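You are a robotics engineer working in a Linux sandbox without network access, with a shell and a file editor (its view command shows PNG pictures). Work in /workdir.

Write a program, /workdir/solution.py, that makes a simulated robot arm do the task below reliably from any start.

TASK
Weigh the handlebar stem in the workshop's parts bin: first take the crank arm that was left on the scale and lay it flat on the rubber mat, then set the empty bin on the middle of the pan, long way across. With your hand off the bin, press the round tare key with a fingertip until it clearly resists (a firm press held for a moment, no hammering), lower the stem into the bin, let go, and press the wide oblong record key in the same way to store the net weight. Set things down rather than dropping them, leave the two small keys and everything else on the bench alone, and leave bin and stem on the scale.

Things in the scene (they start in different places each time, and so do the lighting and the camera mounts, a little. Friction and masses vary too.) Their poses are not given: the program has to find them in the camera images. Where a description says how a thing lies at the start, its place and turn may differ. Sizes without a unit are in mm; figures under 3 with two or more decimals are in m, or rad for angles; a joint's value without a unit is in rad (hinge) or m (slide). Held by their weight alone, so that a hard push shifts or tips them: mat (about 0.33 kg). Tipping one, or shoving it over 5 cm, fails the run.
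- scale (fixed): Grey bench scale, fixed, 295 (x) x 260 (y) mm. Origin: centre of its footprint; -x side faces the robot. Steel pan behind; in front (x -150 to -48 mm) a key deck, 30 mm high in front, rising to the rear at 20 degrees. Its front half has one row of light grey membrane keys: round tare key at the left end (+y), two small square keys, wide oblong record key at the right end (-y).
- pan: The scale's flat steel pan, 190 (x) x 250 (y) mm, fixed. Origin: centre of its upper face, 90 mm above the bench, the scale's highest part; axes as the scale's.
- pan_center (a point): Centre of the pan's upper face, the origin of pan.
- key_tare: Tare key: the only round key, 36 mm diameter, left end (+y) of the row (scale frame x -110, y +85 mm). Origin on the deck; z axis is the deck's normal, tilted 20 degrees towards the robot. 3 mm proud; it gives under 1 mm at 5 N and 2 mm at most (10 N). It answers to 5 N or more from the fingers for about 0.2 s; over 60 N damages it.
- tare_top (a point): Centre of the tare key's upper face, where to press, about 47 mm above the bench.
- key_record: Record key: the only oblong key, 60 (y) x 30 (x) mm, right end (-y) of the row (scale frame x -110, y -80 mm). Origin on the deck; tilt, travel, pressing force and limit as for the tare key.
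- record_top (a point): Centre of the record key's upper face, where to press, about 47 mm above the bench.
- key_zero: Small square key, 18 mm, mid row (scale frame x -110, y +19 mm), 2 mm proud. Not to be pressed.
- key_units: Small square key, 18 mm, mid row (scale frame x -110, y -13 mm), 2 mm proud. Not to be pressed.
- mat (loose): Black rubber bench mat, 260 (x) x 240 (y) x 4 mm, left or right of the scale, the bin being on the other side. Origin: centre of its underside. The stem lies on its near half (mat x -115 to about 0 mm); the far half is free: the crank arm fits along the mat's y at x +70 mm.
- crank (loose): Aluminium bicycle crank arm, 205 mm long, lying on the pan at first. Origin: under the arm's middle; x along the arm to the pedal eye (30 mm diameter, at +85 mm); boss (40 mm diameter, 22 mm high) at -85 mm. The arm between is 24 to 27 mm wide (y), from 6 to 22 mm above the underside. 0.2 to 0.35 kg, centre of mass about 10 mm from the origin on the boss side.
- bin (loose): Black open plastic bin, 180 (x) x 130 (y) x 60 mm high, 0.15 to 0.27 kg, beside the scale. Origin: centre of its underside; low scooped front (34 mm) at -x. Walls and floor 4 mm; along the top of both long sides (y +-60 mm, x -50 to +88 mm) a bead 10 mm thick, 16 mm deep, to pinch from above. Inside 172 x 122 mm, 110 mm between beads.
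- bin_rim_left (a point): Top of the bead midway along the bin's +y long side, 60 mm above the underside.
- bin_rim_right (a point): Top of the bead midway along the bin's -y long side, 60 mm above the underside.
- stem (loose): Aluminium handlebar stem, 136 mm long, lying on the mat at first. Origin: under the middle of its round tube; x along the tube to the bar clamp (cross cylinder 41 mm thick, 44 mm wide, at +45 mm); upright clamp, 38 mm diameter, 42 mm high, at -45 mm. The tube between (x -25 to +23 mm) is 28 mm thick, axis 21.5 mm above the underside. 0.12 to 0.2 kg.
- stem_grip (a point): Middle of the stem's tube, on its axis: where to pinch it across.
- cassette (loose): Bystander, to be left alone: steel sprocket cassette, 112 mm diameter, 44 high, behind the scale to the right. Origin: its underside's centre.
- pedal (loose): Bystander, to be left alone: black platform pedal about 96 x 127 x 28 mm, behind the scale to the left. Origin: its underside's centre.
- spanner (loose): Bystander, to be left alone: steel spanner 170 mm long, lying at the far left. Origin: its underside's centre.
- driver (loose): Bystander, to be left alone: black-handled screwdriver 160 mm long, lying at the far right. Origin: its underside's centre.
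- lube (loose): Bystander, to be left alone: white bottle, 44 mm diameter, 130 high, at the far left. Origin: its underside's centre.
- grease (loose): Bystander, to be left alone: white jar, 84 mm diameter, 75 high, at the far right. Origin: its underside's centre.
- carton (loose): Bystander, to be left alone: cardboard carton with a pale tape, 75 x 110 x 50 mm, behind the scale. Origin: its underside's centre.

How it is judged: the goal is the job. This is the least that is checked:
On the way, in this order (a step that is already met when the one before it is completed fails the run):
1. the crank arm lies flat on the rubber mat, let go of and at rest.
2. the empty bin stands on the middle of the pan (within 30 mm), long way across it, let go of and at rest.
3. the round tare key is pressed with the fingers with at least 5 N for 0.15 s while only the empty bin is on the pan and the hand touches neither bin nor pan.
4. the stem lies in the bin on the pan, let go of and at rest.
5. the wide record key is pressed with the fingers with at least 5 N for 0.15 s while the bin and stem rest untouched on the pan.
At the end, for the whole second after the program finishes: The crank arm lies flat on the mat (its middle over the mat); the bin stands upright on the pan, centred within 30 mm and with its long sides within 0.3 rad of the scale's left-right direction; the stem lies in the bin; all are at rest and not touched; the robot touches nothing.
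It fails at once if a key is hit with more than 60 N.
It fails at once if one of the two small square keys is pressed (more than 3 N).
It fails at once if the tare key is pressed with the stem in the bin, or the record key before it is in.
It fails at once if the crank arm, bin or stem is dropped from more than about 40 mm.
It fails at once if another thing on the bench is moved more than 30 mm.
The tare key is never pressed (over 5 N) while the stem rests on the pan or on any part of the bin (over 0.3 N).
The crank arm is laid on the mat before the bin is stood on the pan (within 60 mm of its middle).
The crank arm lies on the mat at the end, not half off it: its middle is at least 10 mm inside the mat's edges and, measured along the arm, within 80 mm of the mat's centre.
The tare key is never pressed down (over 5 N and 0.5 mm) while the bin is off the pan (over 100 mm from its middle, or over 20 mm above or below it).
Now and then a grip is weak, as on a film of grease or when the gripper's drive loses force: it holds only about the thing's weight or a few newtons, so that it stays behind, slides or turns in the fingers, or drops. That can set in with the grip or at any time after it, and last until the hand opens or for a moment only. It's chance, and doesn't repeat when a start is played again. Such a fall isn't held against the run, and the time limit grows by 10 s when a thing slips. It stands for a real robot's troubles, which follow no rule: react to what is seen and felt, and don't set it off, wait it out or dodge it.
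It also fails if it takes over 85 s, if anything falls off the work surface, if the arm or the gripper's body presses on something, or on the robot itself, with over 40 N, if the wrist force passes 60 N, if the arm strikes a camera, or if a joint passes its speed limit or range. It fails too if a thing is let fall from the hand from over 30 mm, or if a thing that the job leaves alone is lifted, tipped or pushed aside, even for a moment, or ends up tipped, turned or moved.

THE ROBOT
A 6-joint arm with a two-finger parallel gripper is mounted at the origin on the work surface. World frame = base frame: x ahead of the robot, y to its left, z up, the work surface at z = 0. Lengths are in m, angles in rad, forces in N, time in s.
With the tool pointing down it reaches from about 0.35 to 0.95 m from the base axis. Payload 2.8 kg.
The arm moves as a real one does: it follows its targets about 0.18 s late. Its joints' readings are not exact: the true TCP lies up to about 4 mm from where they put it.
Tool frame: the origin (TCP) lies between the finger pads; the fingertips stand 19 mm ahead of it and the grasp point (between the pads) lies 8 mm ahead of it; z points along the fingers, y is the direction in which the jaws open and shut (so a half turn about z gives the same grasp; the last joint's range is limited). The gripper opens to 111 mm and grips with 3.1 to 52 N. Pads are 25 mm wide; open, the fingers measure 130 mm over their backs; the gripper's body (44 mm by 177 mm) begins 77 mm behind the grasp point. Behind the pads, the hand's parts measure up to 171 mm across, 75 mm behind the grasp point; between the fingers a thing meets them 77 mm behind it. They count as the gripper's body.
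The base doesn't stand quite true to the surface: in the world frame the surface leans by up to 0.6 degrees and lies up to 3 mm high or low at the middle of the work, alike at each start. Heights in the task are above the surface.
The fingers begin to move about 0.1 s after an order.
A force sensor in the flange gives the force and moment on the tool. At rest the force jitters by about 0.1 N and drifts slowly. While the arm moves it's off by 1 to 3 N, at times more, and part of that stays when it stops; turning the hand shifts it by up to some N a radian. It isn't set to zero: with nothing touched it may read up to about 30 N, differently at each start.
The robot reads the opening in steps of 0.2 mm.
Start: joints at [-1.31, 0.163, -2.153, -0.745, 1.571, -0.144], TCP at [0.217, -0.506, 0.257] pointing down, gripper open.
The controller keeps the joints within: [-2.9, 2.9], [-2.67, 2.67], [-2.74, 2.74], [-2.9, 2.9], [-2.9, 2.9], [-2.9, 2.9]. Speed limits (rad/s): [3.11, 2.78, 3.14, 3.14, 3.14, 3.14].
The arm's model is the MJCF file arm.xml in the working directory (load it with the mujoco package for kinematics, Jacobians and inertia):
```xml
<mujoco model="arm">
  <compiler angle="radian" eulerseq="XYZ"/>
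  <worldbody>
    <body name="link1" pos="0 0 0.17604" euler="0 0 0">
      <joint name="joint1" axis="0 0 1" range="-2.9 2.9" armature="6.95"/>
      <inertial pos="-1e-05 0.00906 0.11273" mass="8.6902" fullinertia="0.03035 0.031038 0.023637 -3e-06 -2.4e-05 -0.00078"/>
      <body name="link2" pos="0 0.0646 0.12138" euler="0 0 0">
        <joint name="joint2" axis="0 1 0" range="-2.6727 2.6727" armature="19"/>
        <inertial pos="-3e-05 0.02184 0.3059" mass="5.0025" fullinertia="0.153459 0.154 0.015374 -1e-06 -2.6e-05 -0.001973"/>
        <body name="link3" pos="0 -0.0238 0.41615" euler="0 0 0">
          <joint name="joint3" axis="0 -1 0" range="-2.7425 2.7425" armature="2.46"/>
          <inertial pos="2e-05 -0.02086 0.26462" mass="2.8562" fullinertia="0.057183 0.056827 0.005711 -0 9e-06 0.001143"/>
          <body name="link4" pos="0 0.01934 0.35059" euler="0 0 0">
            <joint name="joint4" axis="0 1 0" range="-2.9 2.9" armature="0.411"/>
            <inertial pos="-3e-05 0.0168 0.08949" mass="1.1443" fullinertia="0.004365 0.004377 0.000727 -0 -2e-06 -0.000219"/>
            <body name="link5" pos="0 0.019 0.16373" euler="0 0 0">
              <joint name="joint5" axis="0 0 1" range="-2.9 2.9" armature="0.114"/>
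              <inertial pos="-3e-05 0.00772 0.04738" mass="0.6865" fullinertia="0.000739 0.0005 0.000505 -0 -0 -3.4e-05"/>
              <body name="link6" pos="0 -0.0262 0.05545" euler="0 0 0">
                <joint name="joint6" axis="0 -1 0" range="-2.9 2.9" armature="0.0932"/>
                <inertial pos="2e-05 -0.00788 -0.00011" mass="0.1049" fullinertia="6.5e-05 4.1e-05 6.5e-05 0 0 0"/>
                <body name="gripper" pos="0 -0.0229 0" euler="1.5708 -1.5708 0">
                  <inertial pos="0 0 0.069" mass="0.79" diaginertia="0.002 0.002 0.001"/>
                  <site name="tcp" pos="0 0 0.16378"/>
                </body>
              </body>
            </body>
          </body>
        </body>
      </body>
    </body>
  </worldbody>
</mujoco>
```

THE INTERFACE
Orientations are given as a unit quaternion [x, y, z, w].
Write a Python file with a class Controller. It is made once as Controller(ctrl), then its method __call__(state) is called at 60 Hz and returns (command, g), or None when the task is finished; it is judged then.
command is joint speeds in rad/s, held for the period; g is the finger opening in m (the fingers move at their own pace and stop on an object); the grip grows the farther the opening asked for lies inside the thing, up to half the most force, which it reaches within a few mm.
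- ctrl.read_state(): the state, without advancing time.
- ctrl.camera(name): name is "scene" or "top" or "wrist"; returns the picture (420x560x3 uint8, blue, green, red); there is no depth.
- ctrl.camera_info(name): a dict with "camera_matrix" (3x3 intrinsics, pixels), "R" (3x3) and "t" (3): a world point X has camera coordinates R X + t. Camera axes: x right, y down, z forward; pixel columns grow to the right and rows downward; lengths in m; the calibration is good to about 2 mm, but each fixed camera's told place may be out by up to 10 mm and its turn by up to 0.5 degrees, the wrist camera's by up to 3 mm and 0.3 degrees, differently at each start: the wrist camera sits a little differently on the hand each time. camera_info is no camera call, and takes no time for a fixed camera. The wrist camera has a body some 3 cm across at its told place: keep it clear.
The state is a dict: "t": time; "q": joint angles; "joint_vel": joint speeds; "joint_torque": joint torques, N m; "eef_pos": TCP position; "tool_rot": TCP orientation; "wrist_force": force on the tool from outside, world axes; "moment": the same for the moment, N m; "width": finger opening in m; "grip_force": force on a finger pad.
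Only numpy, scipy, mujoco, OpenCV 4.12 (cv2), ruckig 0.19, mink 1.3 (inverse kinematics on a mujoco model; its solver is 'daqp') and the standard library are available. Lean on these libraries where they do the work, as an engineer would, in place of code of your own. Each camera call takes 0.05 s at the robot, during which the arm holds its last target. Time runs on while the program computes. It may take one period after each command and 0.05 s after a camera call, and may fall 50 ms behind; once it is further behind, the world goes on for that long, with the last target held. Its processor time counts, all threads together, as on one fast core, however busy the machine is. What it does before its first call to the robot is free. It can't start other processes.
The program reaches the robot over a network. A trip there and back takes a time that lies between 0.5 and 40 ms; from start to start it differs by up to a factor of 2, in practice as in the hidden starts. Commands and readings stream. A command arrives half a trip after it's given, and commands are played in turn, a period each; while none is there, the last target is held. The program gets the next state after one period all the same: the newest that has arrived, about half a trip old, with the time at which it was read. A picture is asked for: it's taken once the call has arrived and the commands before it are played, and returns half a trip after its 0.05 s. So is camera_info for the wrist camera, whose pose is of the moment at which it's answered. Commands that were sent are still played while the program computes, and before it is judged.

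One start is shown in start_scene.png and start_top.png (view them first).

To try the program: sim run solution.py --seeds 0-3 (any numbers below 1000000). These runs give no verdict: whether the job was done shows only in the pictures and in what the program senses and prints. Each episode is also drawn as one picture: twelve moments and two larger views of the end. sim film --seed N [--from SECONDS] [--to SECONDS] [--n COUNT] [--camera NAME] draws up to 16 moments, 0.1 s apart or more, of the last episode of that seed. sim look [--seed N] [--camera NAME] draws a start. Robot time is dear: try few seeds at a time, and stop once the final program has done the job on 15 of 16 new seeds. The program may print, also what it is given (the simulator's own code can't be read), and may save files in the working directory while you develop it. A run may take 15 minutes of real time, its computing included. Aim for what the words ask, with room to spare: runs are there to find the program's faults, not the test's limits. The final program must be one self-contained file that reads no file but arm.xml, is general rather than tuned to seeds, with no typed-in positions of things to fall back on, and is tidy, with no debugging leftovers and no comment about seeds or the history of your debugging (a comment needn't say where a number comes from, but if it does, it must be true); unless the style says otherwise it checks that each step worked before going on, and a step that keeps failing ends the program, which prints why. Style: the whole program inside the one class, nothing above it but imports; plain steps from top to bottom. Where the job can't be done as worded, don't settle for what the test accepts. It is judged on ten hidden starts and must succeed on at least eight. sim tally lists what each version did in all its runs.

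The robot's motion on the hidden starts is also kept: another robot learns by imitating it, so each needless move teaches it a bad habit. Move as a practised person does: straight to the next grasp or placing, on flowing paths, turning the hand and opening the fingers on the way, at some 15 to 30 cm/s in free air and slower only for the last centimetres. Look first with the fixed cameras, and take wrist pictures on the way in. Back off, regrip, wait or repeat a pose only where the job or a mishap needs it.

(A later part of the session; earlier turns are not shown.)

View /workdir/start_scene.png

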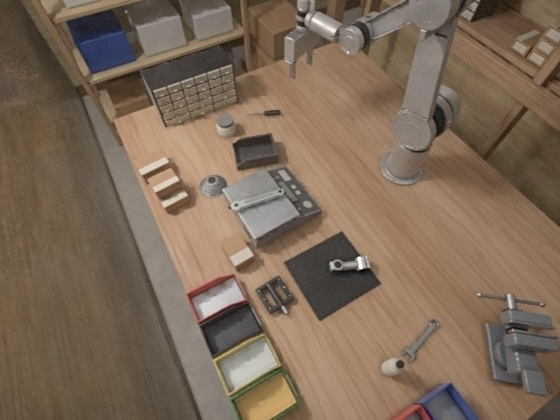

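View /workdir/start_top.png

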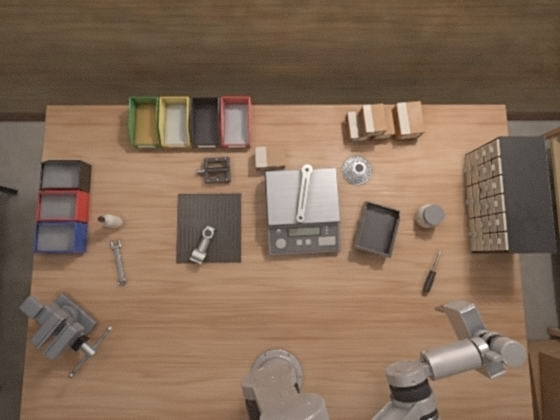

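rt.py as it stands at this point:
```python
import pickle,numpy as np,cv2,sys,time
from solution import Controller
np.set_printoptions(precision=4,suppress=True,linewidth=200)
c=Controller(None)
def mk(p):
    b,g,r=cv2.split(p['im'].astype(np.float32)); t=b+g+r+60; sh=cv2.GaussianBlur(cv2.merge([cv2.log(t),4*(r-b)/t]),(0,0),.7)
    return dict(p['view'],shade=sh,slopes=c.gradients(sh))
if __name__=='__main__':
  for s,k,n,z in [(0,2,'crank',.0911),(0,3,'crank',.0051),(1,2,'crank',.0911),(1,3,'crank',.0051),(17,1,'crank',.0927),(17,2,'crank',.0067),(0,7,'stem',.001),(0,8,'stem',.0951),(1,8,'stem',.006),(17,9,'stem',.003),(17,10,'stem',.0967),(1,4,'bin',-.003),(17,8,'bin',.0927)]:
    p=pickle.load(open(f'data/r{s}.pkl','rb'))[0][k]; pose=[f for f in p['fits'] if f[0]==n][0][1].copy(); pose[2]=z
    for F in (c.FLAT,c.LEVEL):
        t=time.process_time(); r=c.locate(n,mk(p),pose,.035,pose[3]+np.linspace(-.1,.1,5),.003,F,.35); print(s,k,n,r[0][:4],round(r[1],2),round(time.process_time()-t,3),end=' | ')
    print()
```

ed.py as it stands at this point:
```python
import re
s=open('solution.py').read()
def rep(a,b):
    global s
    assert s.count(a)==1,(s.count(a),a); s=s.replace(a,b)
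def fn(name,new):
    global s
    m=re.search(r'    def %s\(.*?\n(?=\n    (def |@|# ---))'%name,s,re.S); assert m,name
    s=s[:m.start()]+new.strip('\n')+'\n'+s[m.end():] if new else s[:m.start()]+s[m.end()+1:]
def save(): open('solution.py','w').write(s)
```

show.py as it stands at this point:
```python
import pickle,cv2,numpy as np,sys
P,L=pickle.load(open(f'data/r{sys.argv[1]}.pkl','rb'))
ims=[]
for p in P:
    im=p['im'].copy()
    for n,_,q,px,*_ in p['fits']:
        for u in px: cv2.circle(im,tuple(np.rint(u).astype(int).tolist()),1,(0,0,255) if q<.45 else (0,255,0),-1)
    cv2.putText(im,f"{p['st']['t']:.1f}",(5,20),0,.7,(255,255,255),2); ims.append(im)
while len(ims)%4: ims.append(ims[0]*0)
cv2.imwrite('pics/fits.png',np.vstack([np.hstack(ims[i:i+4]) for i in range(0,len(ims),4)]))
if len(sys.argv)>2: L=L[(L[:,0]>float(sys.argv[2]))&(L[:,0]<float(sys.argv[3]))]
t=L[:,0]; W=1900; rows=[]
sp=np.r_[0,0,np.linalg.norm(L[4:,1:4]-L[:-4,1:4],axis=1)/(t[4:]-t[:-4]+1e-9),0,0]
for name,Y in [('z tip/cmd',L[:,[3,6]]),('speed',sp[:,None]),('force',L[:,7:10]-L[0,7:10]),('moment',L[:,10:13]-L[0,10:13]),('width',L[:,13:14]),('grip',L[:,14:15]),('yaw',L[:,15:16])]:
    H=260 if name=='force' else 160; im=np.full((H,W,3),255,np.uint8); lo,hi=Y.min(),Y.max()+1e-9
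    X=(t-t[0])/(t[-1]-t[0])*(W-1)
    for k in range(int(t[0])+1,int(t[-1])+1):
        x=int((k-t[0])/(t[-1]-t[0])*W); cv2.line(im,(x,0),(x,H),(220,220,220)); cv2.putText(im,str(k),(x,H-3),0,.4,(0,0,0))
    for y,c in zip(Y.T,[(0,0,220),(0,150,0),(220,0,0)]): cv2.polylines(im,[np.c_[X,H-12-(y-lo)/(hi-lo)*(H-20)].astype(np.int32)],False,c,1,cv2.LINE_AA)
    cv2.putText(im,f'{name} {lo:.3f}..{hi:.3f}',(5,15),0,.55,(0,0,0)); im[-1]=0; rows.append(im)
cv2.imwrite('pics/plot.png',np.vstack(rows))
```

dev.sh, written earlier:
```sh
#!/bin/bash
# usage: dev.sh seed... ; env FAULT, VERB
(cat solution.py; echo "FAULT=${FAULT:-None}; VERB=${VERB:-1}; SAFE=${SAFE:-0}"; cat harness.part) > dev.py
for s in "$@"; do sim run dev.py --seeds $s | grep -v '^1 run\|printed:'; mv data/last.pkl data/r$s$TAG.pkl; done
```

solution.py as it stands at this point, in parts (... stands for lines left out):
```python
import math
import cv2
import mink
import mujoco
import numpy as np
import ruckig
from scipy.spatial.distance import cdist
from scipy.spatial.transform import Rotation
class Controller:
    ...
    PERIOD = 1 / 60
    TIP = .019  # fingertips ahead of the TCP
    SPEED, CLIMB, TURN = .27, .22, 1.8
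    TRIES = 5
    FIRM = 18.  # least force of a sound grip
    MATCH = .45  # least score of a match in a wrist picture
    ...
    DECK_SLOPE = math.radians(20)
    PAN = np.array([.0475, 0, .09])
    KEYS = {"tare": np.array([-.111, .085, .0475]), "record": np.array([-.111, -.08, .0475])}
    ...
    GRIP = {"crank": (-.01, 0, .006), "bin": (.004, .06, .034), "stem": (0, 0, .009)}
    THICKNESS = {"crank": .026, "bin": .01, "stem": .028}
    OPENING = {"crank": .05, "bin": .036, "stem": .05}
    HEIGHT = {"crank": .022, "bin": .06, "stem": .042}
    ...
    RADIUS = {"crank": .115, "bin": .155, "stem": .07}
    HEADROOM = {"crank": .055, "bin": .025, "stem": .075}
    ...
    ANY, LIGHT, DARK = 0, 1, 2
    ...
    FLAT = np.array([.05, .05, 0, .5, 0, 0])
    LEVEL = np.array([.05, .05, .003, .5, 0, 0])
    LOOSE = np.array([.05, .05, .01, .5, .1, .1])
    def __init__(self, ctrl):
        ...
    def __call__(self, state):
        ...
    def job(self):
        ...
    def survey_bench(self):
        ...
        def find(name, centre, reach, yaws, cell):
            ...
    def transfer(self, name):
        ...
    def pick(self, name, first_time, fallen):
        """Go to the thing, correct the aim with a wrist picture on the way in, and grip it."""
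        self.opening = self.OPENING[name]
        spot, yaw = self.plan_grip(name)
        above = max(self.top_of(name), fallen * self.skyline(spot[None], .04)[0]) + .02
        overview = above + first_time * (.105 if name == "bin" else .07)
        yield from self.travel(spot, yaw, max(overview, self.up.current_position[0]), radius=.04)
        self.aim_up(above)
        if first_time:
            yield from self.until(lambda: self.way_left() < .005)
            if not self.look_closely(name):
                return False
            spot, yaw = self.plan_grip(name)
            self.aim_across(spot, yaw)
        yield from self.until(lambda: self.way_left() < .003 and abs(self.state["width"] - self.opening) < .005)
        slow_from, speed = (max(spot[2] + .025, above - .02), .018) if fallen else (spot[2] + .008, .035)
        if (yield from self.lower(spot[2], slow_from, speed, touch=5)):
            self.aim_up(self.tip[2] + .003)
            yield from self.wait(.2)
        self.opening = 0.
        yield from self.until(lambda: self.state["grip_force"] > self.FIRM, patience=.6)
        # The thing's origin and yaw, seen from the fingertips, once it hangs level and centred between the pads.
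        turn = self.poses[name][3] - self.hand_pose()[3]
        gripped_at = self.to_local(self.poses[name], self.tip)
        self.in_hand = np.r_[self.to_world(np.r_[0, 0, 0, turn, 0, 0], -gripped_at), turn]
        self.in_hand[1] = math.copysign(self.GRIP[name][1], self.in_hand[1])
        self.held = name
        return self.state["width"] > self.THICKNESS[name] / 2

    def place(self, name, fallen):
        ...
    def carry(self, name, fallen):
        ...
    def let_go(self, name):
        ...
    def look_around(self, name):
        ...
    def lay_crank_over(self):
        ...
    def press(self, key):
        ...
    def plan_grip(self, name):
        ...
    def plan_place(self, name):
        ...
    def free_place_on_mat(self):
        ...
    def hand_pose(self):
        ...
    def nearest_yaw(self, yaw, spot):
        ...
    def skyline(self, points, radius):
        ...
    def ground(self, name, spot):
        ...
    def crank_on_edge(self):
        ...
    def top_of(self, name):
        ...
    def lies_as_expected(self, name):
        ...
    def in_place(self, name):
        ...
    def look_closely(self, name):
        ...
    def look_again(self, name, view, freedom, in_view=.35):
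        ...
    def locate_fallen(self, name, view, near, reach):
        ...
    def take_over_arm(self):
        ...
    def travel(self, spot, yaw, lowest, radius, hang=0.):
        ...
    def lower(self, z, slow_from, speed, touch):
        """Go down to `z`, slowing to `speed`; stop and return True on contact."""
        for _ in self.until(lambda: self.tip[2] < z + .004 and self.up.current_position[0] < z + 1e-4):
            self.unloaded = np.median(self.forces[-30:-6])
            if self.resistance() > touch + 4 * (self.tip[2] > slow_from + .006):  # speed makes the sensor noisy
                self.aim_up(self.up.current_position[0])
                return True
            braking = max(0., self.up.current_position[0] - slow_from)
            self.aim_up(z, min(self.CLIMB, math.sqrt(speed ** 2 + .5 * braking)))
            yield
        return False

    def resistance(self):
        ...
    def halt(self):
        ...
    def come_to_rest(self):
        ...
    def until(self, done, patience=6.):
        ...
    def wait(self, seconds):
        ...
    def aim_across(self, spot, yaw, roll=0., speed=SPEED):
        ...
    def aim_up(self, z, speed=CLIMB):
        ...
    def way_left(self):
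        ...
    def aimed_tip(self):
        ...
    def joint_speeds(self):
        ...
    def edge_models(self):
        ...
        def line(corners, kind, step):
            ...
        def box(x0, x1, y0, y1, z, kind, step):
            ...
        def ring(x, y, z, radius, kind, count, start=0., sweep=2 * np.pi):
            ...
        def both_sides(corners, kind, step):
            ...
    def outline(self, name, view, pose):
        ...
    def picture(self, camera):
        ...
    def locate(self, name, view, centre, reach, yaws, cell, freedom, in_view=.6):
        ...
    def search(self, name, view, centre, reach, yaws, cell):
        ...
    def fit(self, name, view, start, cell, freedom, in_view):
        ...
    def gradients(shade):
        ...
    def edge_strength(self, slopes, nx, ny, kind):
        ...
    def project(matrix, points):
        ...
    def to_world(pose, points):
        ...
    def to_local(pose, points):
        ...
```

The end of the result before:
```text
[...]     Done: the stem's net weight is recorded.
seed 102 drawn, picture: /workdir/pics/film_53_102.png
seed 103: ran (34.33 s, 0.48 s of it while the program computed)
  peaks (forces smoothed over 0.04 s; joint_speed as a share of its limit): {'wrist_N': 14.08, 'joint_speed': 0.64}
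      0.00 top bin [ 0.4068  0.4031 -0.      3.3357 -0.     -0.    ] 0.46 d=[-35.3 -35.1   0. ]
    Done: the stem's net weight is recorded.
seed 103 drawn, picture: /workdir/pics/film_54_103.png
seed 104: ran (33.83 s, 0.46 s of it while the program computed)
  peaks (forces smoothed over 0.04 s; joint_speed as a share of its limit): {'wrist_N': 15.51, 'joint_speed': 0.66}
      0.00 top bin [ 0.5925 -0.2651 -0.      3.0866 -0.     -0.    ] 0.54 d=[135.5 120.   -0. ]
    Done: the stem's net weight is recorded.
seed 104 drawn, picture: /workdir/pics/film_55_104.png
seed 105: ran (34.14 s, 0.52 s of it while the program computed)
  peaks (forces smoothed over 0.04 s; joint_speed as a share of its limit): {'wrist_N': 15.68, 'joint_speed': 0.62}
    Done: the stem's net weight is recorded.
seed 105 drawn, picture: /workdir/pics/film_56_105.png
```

```bash
cd /workdir; python - <<'E'
import pickle,cv2,numpy as np
from rt import *
ims=[]
for s,ts in (('100',(3.07,11.25,23.09)),('101',(23.28,))):
    for p in pickle.load(open(f'data/r{s}.pkl','rb'))[0]:
        if p['cam']=='wrist' and min(abs(p['st']['t']-np.array(ts)))<.02 and (len(p['fits'])==2 or p['fits'][0][0]=='bin'):
            im=cv2.resize(p['im'],None,fx=3,fy=3,interpolation=cv2.INTER_CUBIC); f=p['fits'][-1]
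            for u in f[3]: cv2.circle(im,tuple(np.rint(u*3+1).astype(int).tolist()),2,(0,0,255),-1)
            ims.append(cv2.getRectSubPix(im,(800,800),tuple(f[3].mean(0)*3)))
            print([(g[0],g[1][:4],g[2]) for g in p['fits']], c.locate(f[0],mk(p),*f[4][:4],c.LEVEL,.35))
cv2.imwrite('pics/m0.png',np.vstack([np.hstack(ims[i:i+2]) for i in (0,2)]))
E
```

View /workdir/pics/m0.png

```text
[('scale', array([0.5413, 0.0297, 0.0035, 0.0419]), np.float64(0.6925248230187562)), ('crank', array([0.5894, 0.0355, 0.0935, 3.6784]), np.float64(0.49283308651731467))] (array([ 0.588 ,  0.0343,  0.0999,  3.6759,  0.    , -0.    ]), np.float64(0.48540231019902597))
[('bin', array([ 0.4995, -0.4226, -0.0041,  3.4594]), np.float64(0.48125765186481057))] (array([ 0.4994, -0.4223, -0.0036,  3.4568,  0.    , -0.    ]), np.float64(0.43389783798296055))
[('mat', array([ 0.5092,  0.3465, -0.0067,  6.1823]), np.float64(0.7500421824613457)), ('stem', array([ 0.4829,  0.428 , -0.0027,  5.9759]), np.float64(0.4058093094485442))] (array([ 0.4829,  0.428 , -0.0027,  5.9756,  0.    , -0.    ]), np.float64(0.3983015857351479))
[('mat', array([ 0.5349, -0.2448,  0.0024,  0.0251]), np.float64(0.8328558725570601)), ('stem', array([ 0.564 , -0.2455,  0.0064,  7.0653]), np.float64(0.49801707145268403))] (array([ 0.5619, -0.2493, -0.0014,  0.7695, -0.    ,  0.    ]), np.float64(0.5222694086691966))
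```

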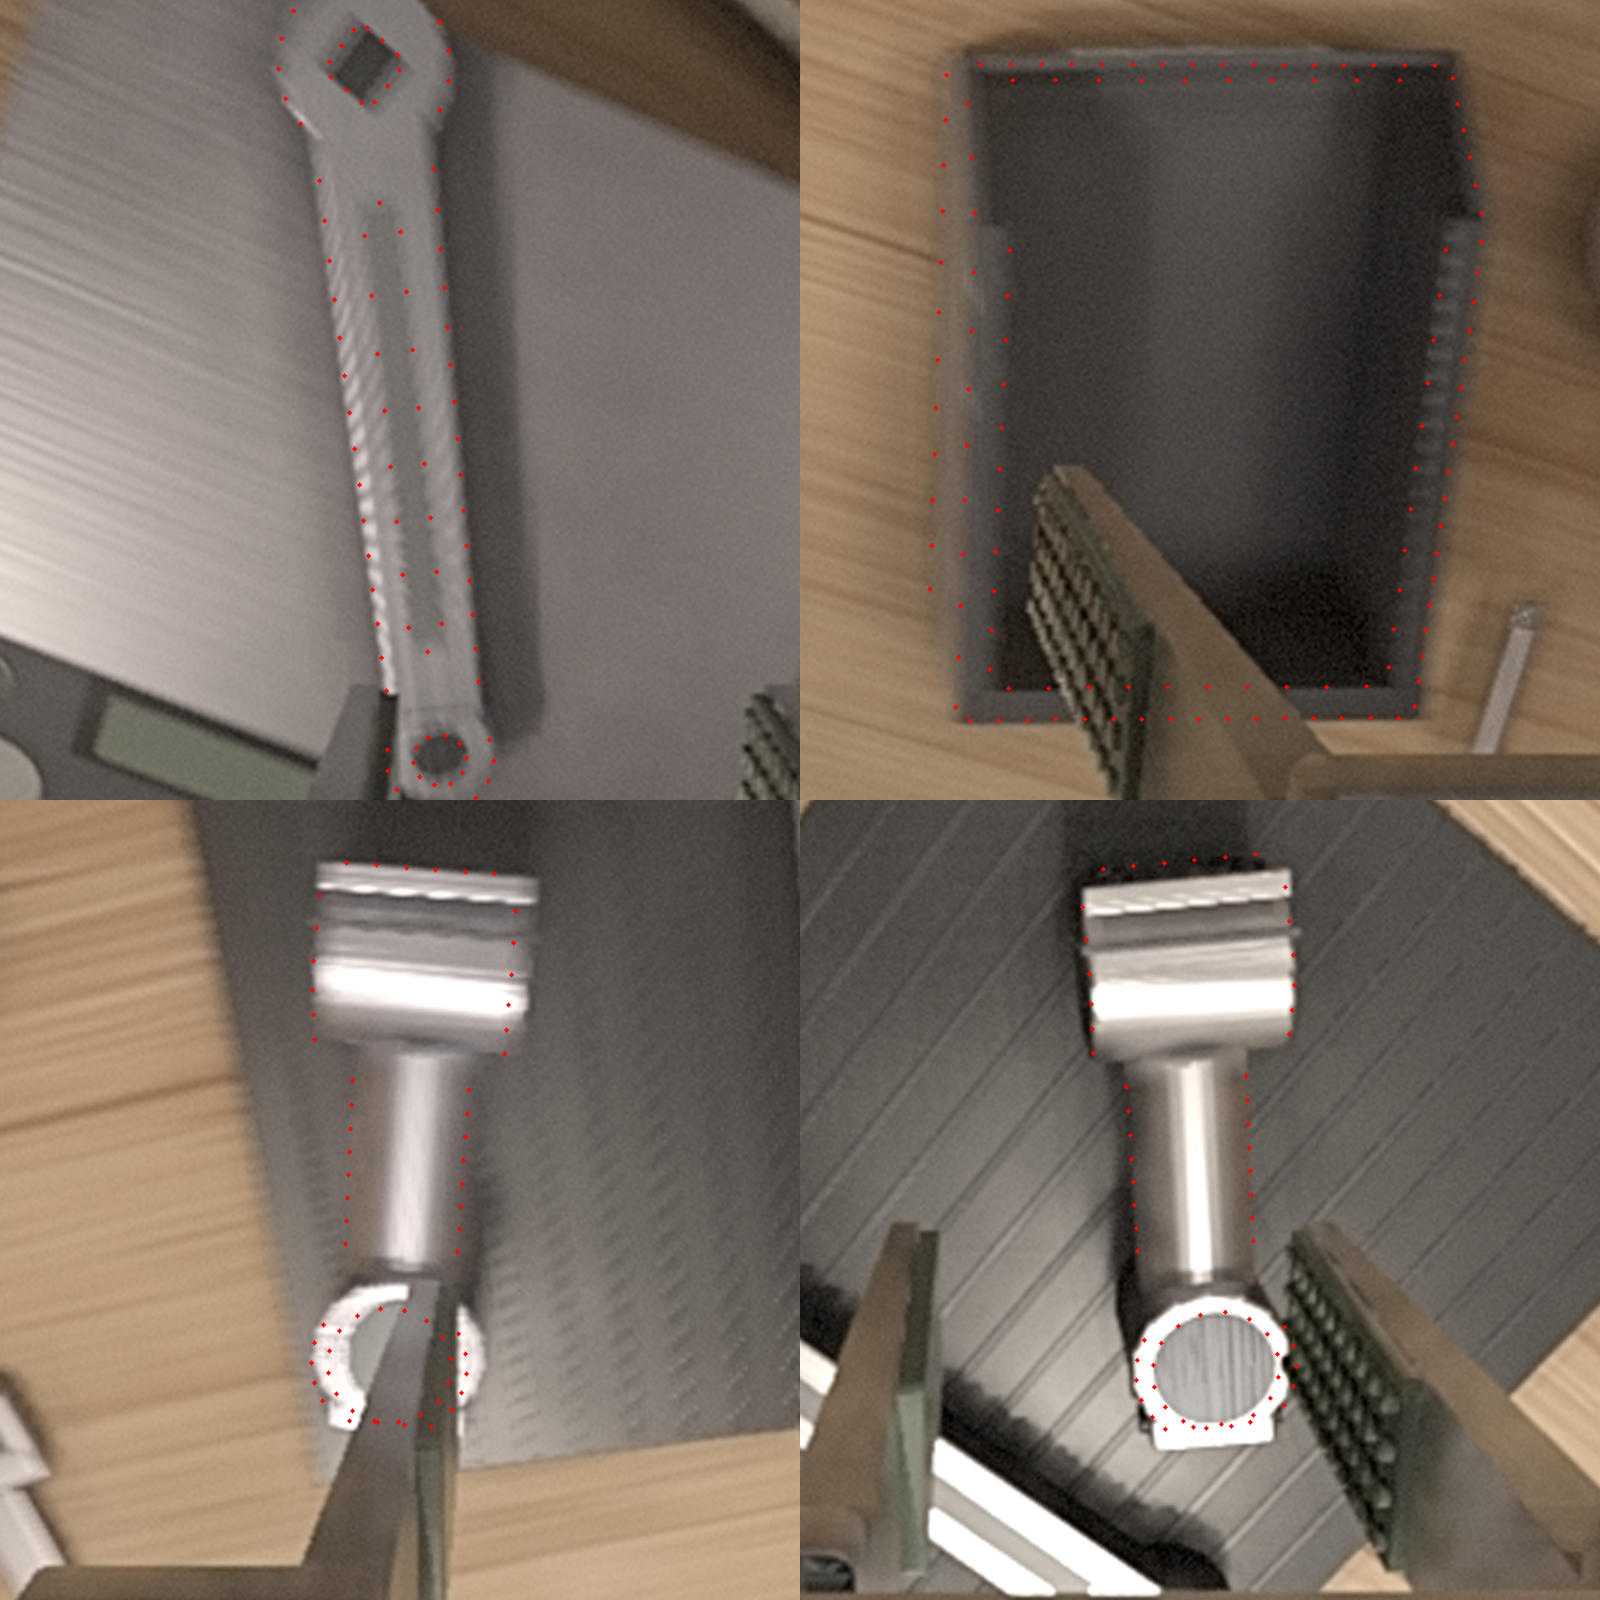

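```bash
cd /workdir; python - <<'E'
from ed import *
rep("            yield from self.until(lambda: self.way_left() < .005)\n","            # Late in the swing the hand is slow enough for a sharp picture, and still high.\n            yield from self.until(lambda: self.way_left() < .003 and math.dist(self.tip[:2], spot[:2]) < .012)\n")
rep("            if self.resistance() > touch + 4 * (self.tip[2] > slow_from + .006):  # speed makes the sensor noisy","            noise = 5 if self.tip[2] > slow_from + .006 else 0  # of the force sensor, at speed\n            if self.resistance() > touch + noise:")
save()
E
VERB=1 ./dev.sh 100 | grep -v ' top '; VERB=0 TAG=f FAULT="(3,1.75)" ./dev.sh 101; python show.py 100; sed -n 1,420p solution.py
```

View /workdir/pics/plot.png

```text
seed 100: ran (34.95 s, 0.51 s of it while the program computed)
  peaks (forces smoothed over 0.04 s; joint_speed as a share of its limit): {'wrist_N': 14.9, 'joint_speed': 0.64}
      3.28 wrist scale [ 0.5403  0.0274 -0.0003  0.0355 -0.     -0.    ] 0.78 d=[ 4.7 10.9 -0.3]
      3.28 wrist crank [ 0.5897  0.0331  0.0897  3.6732  0.     -0.    ] 0.76 d=[-1.2 -0.2 -0. ]
      4.47 lower -> False tip-z 3.7 w 0.0499
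      7.88 lower -> True tip-z 12.2 w 0.0256
      8.50 wrist crank [0.5091 0.306  0.0071 3.0496 0.     0.    ] 0.81 d=[-0.3 -0.3  3.4]
      11.52 wrist bin [ 0.5023 -0.4176 -0.0014  3.4699  0.     -0.    ] 0.72 d=[-6.1 -2.  -1.1]
      12.63 lower -> False tip-z 3.8 w 0.0359
      16.40 lower -> True tip-z 11.3 w 0.0096
      17.08 wrist bin [ 0.5913  0.029   0.089   4.7423 -0.     -0.    ] 0.70 d=[ 2.7 -0.  -0.7]
      19.93 lower -> True tip-z 12.7 w 0.0004
      22.66 wrist mat [ 0.5105  0.3456 -0.006   6.188  -0.     -0.    ] 0.86 d=[-1.8  5.2 -5.7]
      22.66 wrist stem [ 0.4818  0.4243 -0.002   5.9728 -0.     -0.    ] 0.45 d=[-2.6  6.9 -0. ]
      23.24 wrist stem [ 0.4815  0.423  -0.0038  5.9731 -0.     -0.    ] 0.60 d=[-2.9  5.6 -1.8]
    23.2 s: the stem is not in its place yet.
      24.81 lower -> False tip-z 3.9 w 0.0499
      28.91 lower -> True tip-z 13.1 w 0.0276
      29.69 wrist stem [ 0.5922  0.023   0.1037  4.7435 -0.      0.    ] 0.53 d=[ 0.2 -5.9 10. ]
      32.54 lower -> True tip-z 14.3 w 0.0004
    Done: the stem's net weight is recorded.
seed 100 drawn, picture: /workdir/pics/film_57_100.png
seed 101: ran (36.98 s, 1.68 s of it while the program computed)
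  peaks (forces smoothed over 0.04 s; joint_speed as a share of its limit): {'wrist_N': 15.08, 'joint_speed': 0.62}
      23.41 wrist stem [ 0.5637 -0.2454  0.0058  0.7761 -0.     -0.    ] 0.48 d=[ 0.6 -0.5 -0. ]
    27.2 s: the stem slipped out of the fingers.
      28.73 wrist mat [ 0.5374 -0.2434  0.0018  0.0128 -0.     -0.    ] 0.23 d=[ 2.3  1.5 -0. ]
      30.42 wrist bin [ 0.6386  0.1096  0.0914  1.5714  0.     -0.    ] 0.34 d=[-1.2  1.4 -0. ]
    Done: the stem's net weight is recorded.
seed 101 drawn, picture: /workdir/pics/film_58_101.png
import math

import cv2
import mink
import mujoco
import numpy as np
import ruckig
from scipy.spatial.distance import cdist
from scipy.spatial.transform import Rotation


class Controller:
    """Weighs the stem in the parts bin.

    The steps are generators that yield once per control period. A thing's pose is
    (x, y, z, yaw, pitch, roll); the hand's place is that of its fingertips.
    """

    PERIOD = 1 / 60
    TIP = .019  # fingertips ahead of the TCP
    SPEED, CLIMB, TURN = .27, .22, 1.8
    TRIES = 5
    FIRM = 18.  # least force of a sound grip
    MATCH = .45  # least score of a match in a wrist picture

    # In the scale's frame.
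    DECK_SLOPE = math.radians(20)
    PAN = np.array([.0475, 0, .09])
    KEYS = {"tare": np.array([-.111, .085, .0475]), "record": np.array([-.111, -.08, .0475])}

    # Per thing: fingertip place in its frame, its thickness there, the opening to come and go with.
    GRIP = {"crank": (-.01, 0, .006), "bin": (.004, .06, .034), "stem": (0, 0, .009)}
    THICKNESS = {"crank": .026, "bin": .01, "stem": .028}
    OPENING = {"crank": .05, "bin": .036, "stem": .05}
    HEIGHT = {"crank": .022, "bin": .06, "stem": .042}
    # When carried: its reach from the fingers, and the height over its place from which it goes straight down.
    RADIUS = {"crank": .115, "bin": .155, "stem": .07}
    HEADROOM = {"crank": .055, "bin": .025, "stem": .075}

    # Kinds of edge: how its left side looks against its right.
    ANY, LIGHT, DARK = 0, 1, 2
    # How far a fit may stray from its starting pose.
    FLAT = np.array([.05, .05, 0, .5, 0, 0])
    LEVEL = np.array([.05, .05, .003, .5, 0, 0])
    LOOSE = np.array([.05, .05, .01, .5, .1, .1])

    def __init__(self, ctrl):
        cv2.setNumThreads(1)
        self.ctrl = ctrl
        self.models = self.edge_models()
        arm = mujoco.MjModel.from_xml_path("arm.xml")
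        self.arm = mink.Configuration(arm)
        self.tcp_task = mink.FrameTask("tcp", "site", position_cost=1., orientation_cost=.05)
        self.limits = [mink.ConfigurationLimit(arm, min_distance_from_limits=.025),
                       mink.VelocityLimit(arm, {f"joint{i}": 2.4 for i in range(1, 7)})]
        # Two motions run side by side: `across` (x, y, yaw, roll from pointing down) and `up` (z).
        self.across, self.up = ruckig.InputParameter(4), ruckig.InputParameter(1)
        self.across.synchronization = ruckig.Synchronization.Phase
        self.across.max_acceleration, self.across.max_jerk = [.8, .8, 4.5, 3], [6, 6, 35, 20]
        self.up.max_acceleration, self.up.max_jerk = [1.], [20.]
        self.motions = [(ruckig.Ruckig(n, self.PERIOD), motion, ruckig.OutputParameter(n))
                        for n, motion in ((4, self.across), (1, self.up))]
        self.cameras = {}  # projection matrices: from the world, but the wrist camera's from the tool frame
        self.poses = {}
        self.held = None
        self.forces = []
        self.steps = self.job()

    def __call__(self, state):
        self.state = state
        self.forces.append(state["wrist_force"][2])
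        self.axes = Rotation.from_quat(state["tool_rot"]).as_matrix()
        self.tip = state["eef_pos"] + self.TIP * self.axes[:, 2]
        try:
            next(self.steps)
        except StopIteration:
            return None
        except RuntimeError as reason:
            print(f"Gave up: {reason}")
            return None
        return self.joint_speeds(), self.opening

    # ------------------------------------------------------------------ the job

    def job(self):
        self.take_over_arm()
        self.survey_bench()
        yield from self.transfer("crank")
        yield from self.transfer("bin")
        yield from self.press("tare")
        yield from self.transfer("stem")
        if not self.in_place("bin"):  # knocked by a falling stem
            yield from self.transfer("bin")
        yield from self.press("record")
        yield from self.come_to_rest()
        print("Done: the stem's net weight is recorded.")

    def survey_bench(self):
        """Find the scale and, from it, the other things in the top camera's picture."""
        view = self.picture("top")
        ahead, anyhow = np.arange(-.6, .61, .05), np.arange(0, 2 * np.pi, .07)

        def find(name, centre, reach, yaws, cell):
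            self.poses[name], score = self.locate(name, view, np.r_[centre, 0, 0, 0], reach, yaws, cell, self.FLAT)
            if score < .3:
                raise RuntimeError(f"the {name} is not to be seen on the bench")
            return self.poses[name]

        scale = find("scale", (.65, 0, 0), (.3, .4), ahead, .005)
        mat = find("mat", scale[:3], (.25, .55), ahead, .006)
        other_side = -np.sign(self.to_local(scale, mat[:3])[1])
        find("bin", self.to_world(scale, (-.1, .42 * other_side, 0)), (.25, .22), anyhow, .005)
        find("crank", self.to_world(scale, self.PAN), .09, anyhow, .003)
        find("stem", self.to_world(mat, (0, 0, .004)), .12, anyhow, .003)

    def transfer(self, name):
        """Bring a thing to its place; if it slips or ends up wrong, find it and take it again."""
        fallen = False
        for attempt in range(self.TRIES):
            if (yield from self.pick(name, attempt == 0, fallen)):
                yield from self.place(name, fallen)
            yield from self.let_go(name)
            fallen = not self.lies_as_expected(name)
            if fallen:
                yield from self.look_around(name)
            if self.in_place(name) and not self.crank_on_edge():
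                return
            print(f"{self.state['t']:.1f} s: the {name} is not in its place yet.")
        raise RuntimeError(f"the {name} could not be put in its place in {self.TRIES} tries")

    def pick(self, name, first_time, fallen):
        """Go to the thing, correct the aim with a wrist picture on the way in, and grip it."""
        self.opening = self.OPENING[name]
        spot, yaw = self.plan_grip(name)
        above = max(self.top_of(name), fallen * self.skyline(spot[None], .04)[0]) + .02
        overview = above + first_time * (.105 if name == "bin" else .07)
        yield from self.travel(spot, yaw, max(overview, self.up.current_position[0]), radius=.04)
        self.aim_up(above)
        if first_time:
            # Late in the swing the hand is slow enough for a sharp picture, and still high.
            yield from self.until(lambda: self.way_left() < .003 and math.dist(self.tip[:2], spot[:2]) < .012)
            if not self.look_closely(name):
                return False
            spot, yaw = self.plan_grip(name)
            self.aim_across(spot, yaw)
        yield from self.until(lambda: self.way_left() < .003 and abs(self.state["width"] - self.opening) < .005)
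        slow_from, speed = (max(spot[2] + .025, above - .02), .018) if fallen else (spot[2] + .008, .035)
        if (yield from self.lower(spot[2], slow_from, speed, touch=5)):
            self.aim_up(self.tip[2] + .003)
            yield from self.wait(.2)
        self.opening = 0.
        yield from self.until(lambda: self.state["grip_force"] > self.FIRM, patience=.6)
        # The thing's origin and yaw, seen from the fingertips, once it hangs level and centred between the pads.
        turn = self.poses[name][3] - self.hand_pose()[3]
        gripped_at = self.to_local(self.poses[name], self.tip)
        self.in_hand = np.r_[self.to_world(np.r_[0, 0, 0, turn, 0, 0], -gripped_at), turn]
        self.in_hand[1] = math.copysign(self.GRIP[name][1], self.in_hand[1])
        self.held = name
        return self.state["width"] > self.THICKNESS[name] / 2

    def place(self, name, fallen):
        """Carry the thing to its place and set it down, watching the grip all the way."""
        home, width = self.poses[name], self.state["width"]
        self.grip_weakened = False
        for _ in self.lay_crank_over() if self.crank_on_edge() else self.carry(name, fallen):
            self.grip_weakened |= self.state["grip_force"] < self.FIRM
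            if self.state["width"] < .002 or (self.state["width"] < width - .003 and self.state["grip_force"] < 1):
                print(f"{self.state['t']:.1f} s: the {name} slipped out of the fingers.")
                if math.dist(self.poses[name][:2], home[:2]) < .015:
                    self.poses[name] = home
                self.halt()
                return
            if self.state["grip_force"] > 1:
                hand = self.hand_pose()
                self.poses[name] = np.r_[self.to_world(hand, self.in_hand[:3]), hand[3] + self.in_hand[3], 0, 0]
            yield

    def carry(self, name, fallen):
        """Lift, swing over and lower until the thing is felt to rest; with a weak grip at the outset, put it back."""
        start, start_yaw = self.aimed_tip(), self.across.current_position[2]
        goal = self.plan_place(name)
        yaw = goal[3] - self.in_hand[3]
        spot = self.to_world(np.r_[goal[:3], yaw, 0, 0], -self.in_hand[:3])
        droop = self.top_of(name) - self.poses[name][2] - self.HEIGHT[name]  # of a thing picked up aslant
        above = spot[2] + self.HEADROOM[name] + droop
        for _ in self.travel(spot, yaw, above, self.RADIUS[name], hang=droop - self.in_hand[2]):
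            if self.grip_weakened and math.dist(self.aimed_tip()[:2], start[:2]) < .02:
                print(f"{self.state['t']:.1f} s: the grip on the {name} is weak.")
                self.halt()
                self.aim_across(start, start_yaw)
                yield from self.come_to_rest()
                yield from self.lower(start[2], slow_from=start[2] + .025, speed=.02, touch=8)
                return
            yield
        self.aim_up(above)
        yield from self.until(lambda: self.way_left() < .008)
        wary = fallen or self.grip_weakened
        if not wary:
            for _ in self.lower(spot[2] - .015, slow_from=spot[2] + .003, speed=.012, touch=3.5):
                if self.grip_weakened and self.tip[2] > spot[2] + .008:
                    wary = True
                    self.halt()
                    yield from self.wait(.3)
                    break
                yield
        if wary:  # it may hang low or aslant: feel for longer, and press it level
            yield from self.lower(spot[2] - .015, slow_from=spot[2] + .025, speed=.018, touch=7)
        self.aim_up(self.tip[2] + .002)

    def let_go(self, name):
        """Open the fingers and rise clear of the thing."""
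        self.opening, self.held = self.OPENING[name], None
        yield from self.until(lambda: self.state["width"] > self.THICKNESS[name] + .005
                              and self.state["grip_force"] < 3, patience=.6)
        clear = self.top_of(name) + (.06 if name == "stem" else .045)
        self.aim_up(max(clear + .015, .15))
        yield from self.until(lambda: self.up.current_position[0] > clear)

    def look_around(self, name):
        """Search for a fallen thing from higher up: over where it was lost, then to either side."""
        self.opening = .1
        self.aim_up(.29)
        yield from self.until(lambda: self.up.current_position[0] > .18)
        last, yaw = self.poses[name], self.across.target_position[2]
        finds = [(last, 0., name)]
        for ahead in (.03, -.13, .17):
            spot = last[:2] + ahead * np.array([math.cos(yaw), math.sin(yaw)])
            self.aim_across(spot * max(1., .43 / np.linalg.norm(spot)), self.nearest_yaw(yaw, spot))
            yield from self.come_to_rest()
            view = self.picture("wrist")
            self.look_again("mat", view, self.LEVEL, in_view=.6)
            if name != "bin":
                self.look_again("bin" if name == "stem" else "stem", view, self.FLAT, in_view=.9)
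            # Other bins stand at the bench's edges, so ours is only sought close to where it fell.
            near, reach = (last, .16) if name == "bin" else (spot, .22)
            finds += self.locate_fallen(name, view, near, reach)
            pose, score, shape = max(finds, key=lambda find: find[1])
            if score > self.MATCH + .1:
                break
        if score < self.MATCH:
            raise RuntimeError(f"the {name} is lost from sight, or lies so that it cannot be taken")
        self.poses[name], self.models[name] = pose, self.models[shape]

    def lay_crank_over(self):
        """Roll a crank that was picked up on its edge onto its underside, on the pan, where the hand has room to lean."""
        scale = self.poses["scale"]
        yaw = self.nearest_yaw(scale[3], scale)
        heading = yaw + self.in_hand[3]
        underside = np.array([math.sin(heading), -math.cos(heading), 0])
        spot = self.to_world(scale, self.PAN + (0, 0, .02)) + .04 * underside
        lean = .9
        roll = math.copysign(lean, math.cos(self.in_hand[3]))
        yield from self.travel(spot, yaw, spot[2] + .035, self.RADIUS["crank"], hang=.02)
        self.aim_across(spot, yaw, roll)
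        yield from self.come_to_rest()
        yield from self.lower(spot[2] - .008, slow_from=spot[2] + .008, speed=.012, touch=3.5)
        self.opening = .026
        self.aim_up(self.tip[2] + .002)
        yield from self.wait(.3)
        self.aim_across(spot + .04 * math.sin(lean) * underside, yaw, roll, speed=.06 * math.sin(lean))
        self.aim_up(self.tip[2] + .04 * math.cos(lean), speed=.06 * math.cos(lean))
        yield from self.until(lambda: self.way_left() < .002)
        self.aim_up(spot[2] + .09)
        yield from self.wait(.15)
        self.aim_across(spot + .008 * underside, yaw)
        yield from self.come_to_rest()
        self.models["crank"] = self.models["crank face up"]
        self.poses["crank"] = np.r_[spot + .008 * underside - (0, 0, .02), heading, 0, 0]

    def press(self, key):
        """Press a key with the shut fingertips until it resists firmly, and hold it down for a moment."""
        self.opening = 0.
        scale = self.poses["scale"]
        # On the sloping key the fingertips land with their far edge; the hand's long body stays clear of the bin.
        spot = self.to_world(scale, self.KEYS[key] - (.011, 0, 0))
        self.aim_across(spot, self.nearest_yaw(scale[3], spot))
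        yield from self.until(lambda: self.way_left() < .09)
        self.aim_up(spot[2] + .04)
        yield from self.until(lambda: self.way_left() < .01)
        for _ in range(self.TRIES):
            held = 0.
            if (yield from self.lower(spot[2] - .014, slow_from=spot[2] + .006, speed=.013, touch=3)):
                for _ in self.wait(2.5):
                    held = held + self.PERIOD if self.resistance() > 10.5 else 0.
                    if held > .3:
                        break
                    shortfall = np.clip(15 - self.resistance(), -15, 10)
                    self.aim_up(self.up.target_position[0] - .0003 * shortfall * self.PERIOD)
                    yield
            self.aim_up(spot[2] + .05)
            yield from self.until(lambda: self.up.current_position[0] > spot[2] + .02)
            if held > .3:
                return
            yield from self.wait(.6)
        raise RuntimeError(f"the {key} key does not resist")

    # ------------------------------------------------------------------ planning and checking

    def plan_grip(self, name):
        """Fingertip place and hand yaw; the bin is taken by the bead nearer to the keys, if there is room."""
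        pose, (x, y, z) = self.poses[name], self.GRIP[name]
        keys = self.to_world(self.poses["scale"], self.KEYS["tare"] * (1, 0, 1))
        spots = self.to_world(pose, [(x, y, z), (x, -y, z)])
        walled_in = self.skyline(spots, .028) > self.top_of(name) + .01
        spot = spots[np.argmin(np.linalg.norm(spots - keys, axis=1) + walled_in)]
        spot[2] = max(spot[2], self.ground(name, spot) + (.016 if self.crank_on_edge() else .006))
        return spot, self.nearest_yaw(pose[3], spot)

    def plan_place(self, name):
        """The pose to leave the held thing in, of the two ways round the one with less turning."""
        scale = self.poses["scale"]
        if name == "crank":
            goal = self.free_place_on_mat()
        elif name == "bin":
            goal = np.r_[self.to_world(scale, self.PAN), scale[3] + np.pi / 2]
        else:
            goal = np.r_[self.poses["bin"][:2], scale[2] + self.PAN[2] + .004, self.poses["bin"][3]]
        goal[3] = self.nearest_yaw(goal[3] - self.in_hand[3], goal) + self.in_hand[3]
        return goal

    def free_place_on_mat(self):
        """Where the crank has most room from the mat's edges and the stem, fingers included."""
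        mat, stem = self.poses["mat"], self.poses["stem"]
        # Discs (x, y, radius) that cover each thing and the open fingers beside it.
        crank = np.array([(-.085, 0, .02), (-.01, .022, .015), (-.01, -.022, .015)]
                         + [(x, 0, .015) for x in np.linspace(-.065, .085, 11)])
        taken = np.array([(-.048, 0, .023), (0, .022, .015), (0, -.022, .015), (0, 0, .025), (.046, 0, .031)])
        taken[:, :2] = self.to_local(mat, self.to_world(stem, taken * (1, 1, 0)))[:, :2]
        spots = np.mgrid[-.105:.106:.005, -.095:.096:.005].reshape(2, -1).T
        here = self.to_local(mat, self.tip)[:2]
        options = []
        for quarter in (0, np.pi / 2):
            yaw = self.nearest_yaw(mat[3] + quarter - self.in_hand[3], mat) + self.in_hand[3]
            discs = spots[:, None] + self.to_world(np.r_[0, 0, 0, yaw - mat[3], 0, 0], crank)[:, :2]
            to_edge = (((.13, .12) - abs(discs)).min(axis=2) - crank[:, 2]).min(axis=1)
            gaps = (cdist(discs.reshape(-1, 2), taken[:, :2]) - taken[:, 2]).min(axis=1)
            to_stem = (gaps.reshape(len(spots), -1) - crank[:, 2]).min(axis=1)
            hand_inside = .155 - abs(spots[:, 1]) - .089 * math.cos(quarter)
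            room = np.array([to_edge + .005, to_stem, hand_inside])
            cost = np.exp(-room / .008).sum(axis=0) + .3 * np.linalg.norm(spots - here, axis=1)
            options.append((cost.min(), np.r_[self.to_world(mat, (*spots[cost.argmin()], .004)), yaw]))
        return min(options, key=lambda option: option[0])[1]

    def hand_pose(self):
        return np.r_[self.tip, math.atan2(self.axes[1, 0], self.axes[0, 0]), 0, 0]

    def nearest_yaw(self, yaw, spot):
        """The half turn of `yaw` that is closest to the hand's and within the last joint's range."""
        options = [yaw + n * np.pi for n in range(-6, 7)
                   if abs(yaw + n * np.pi - math.atan2(spot[1], spot[0])) < 2.5]
        return min(options, key=lambda option: abs(option - self.across.current_position[2]))

    def skyline(self, points, radius):
        """Height of the highest thing within `radius` of each point."""
        heights = np.full(len(points), .046)
        scale, tub = self.poses["scale"], self.poses["bin"]
        blocks = [(scale, -.1, (.05, .13), .06), (scale, self.PAN[0], (.1, .13), self.PAN[2])]
        if self.held != "bin":
            blocks.append((tub, 0, (.09, .065), self.HEIGHT["bin"]))
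        for pose, x, half, height in blocks:
            outside = np.maximum(abs(self.to_local(pose, points)[:, :2] - (x, 0)) - half, 0)
            heights = np.maximum(heights, (pose[2] + height) * (np.linalg.norm(outside, axis=1) < radius))
        return heights

    def ground(self, name, spot):
        """Height of the level surface on which the thing would lie at `spot`."""
        scale, mat, tub = (self.poses[support] for support in ("scale", "mat", "bin"))
        if (abs(self.to_local(scale, spot[:3]) - self.PAN)[:2] < (.095, .125)).all():
            in_bin = name == "stem" and (abs(self.to_local(tub, spot[:3]))[:2] < (.086, .061)).all()
            return scale[2] + self.PAN[2] + .004 * in_bin
        if (abs(self.to_local(mat, spot[:3]))[:2] < (.13, .12)).all():
            return mat[2] + .004
        return scale[2]

    def crank_on_edge(self):
        return self.models["crank"] is self.models["crank on edge"]

    def top_of(self, name):
        return self.to_world(self.poses[name], self.models[name][:, :3])[:, 2].max()

    def lies_as_expected(self, name):
        """Check with a wrist picture that the thing lies where the hand left it."""
        expected = self.poses[name]
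        level = self.ground(name, expected)
        if abs(expected[2] - level) > .012:
            return False
        expected[2] = level
        seen = self.look_again(name, self.picture("wrist"), self.LEVEL)
        self.poses[name][2] = level
        return seen and math.dist(expected[:2], self.poses[name][:2]) < .012

    def in_place(self, name):
        pose = self.poses[name]
        level = np.hypot(*pose[4:]) < .12
        if name == "crank":
            arm = self.to_world(pose, np.linspace((-.09, 0, 0), (.09, 0, 0), 19))
            fingers = self.to_world(self.poses["stem"], [(0, -.025, 0), (0, .025, 0)])
            on_mat = (abs(self.to_local(self.poses["mat"], arm)) < (.13, .12, .012)).all()
            return level and on_mat and cdist(arm, fingers).min() > .024
        if name == "bin":
            off = self.to_local(self.poses["scale"], pose[:3]) - self.PAN
            return level and np.linalg.norm(off) < .02 and abs(math.cos(pose[3] - self.poses["scale"][3])) < .18
        return (abs(self.to_local(self.poses["bin"], pose[:3])) < (.04, .045, .02)).all()

    def look_closely(self, name):
        """First close look at a thing. Heights come from what it lies on, which is larger and so better measured."""
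        view = self.picture("wrist")
        if name == "crank":
            rough = self.poses["scale"]
            if not self.look_again("scale", view, self.LEVEL):
                raise RuntimeError("the wrist camera does not find the scale")
            exact = self.poses["scale"]
            for other in ("mat", "crank", "bin", "stem"):  # they share the top camera's error
                pose = self.poses[other]
                pose[:3] = self.to_world(exact, self.to_local(rough, pose[:3]))
                pose[3] += exact[3] - rough[3]
        if name == "stem" and self.look_again("mat", view, self.LEVEL):
            self.poses["stem"][2] = self.poses["mat"][2] + .004
        return self.look_again(name, view, self.LEVEL if name == "bin" else self.FLAT)
```

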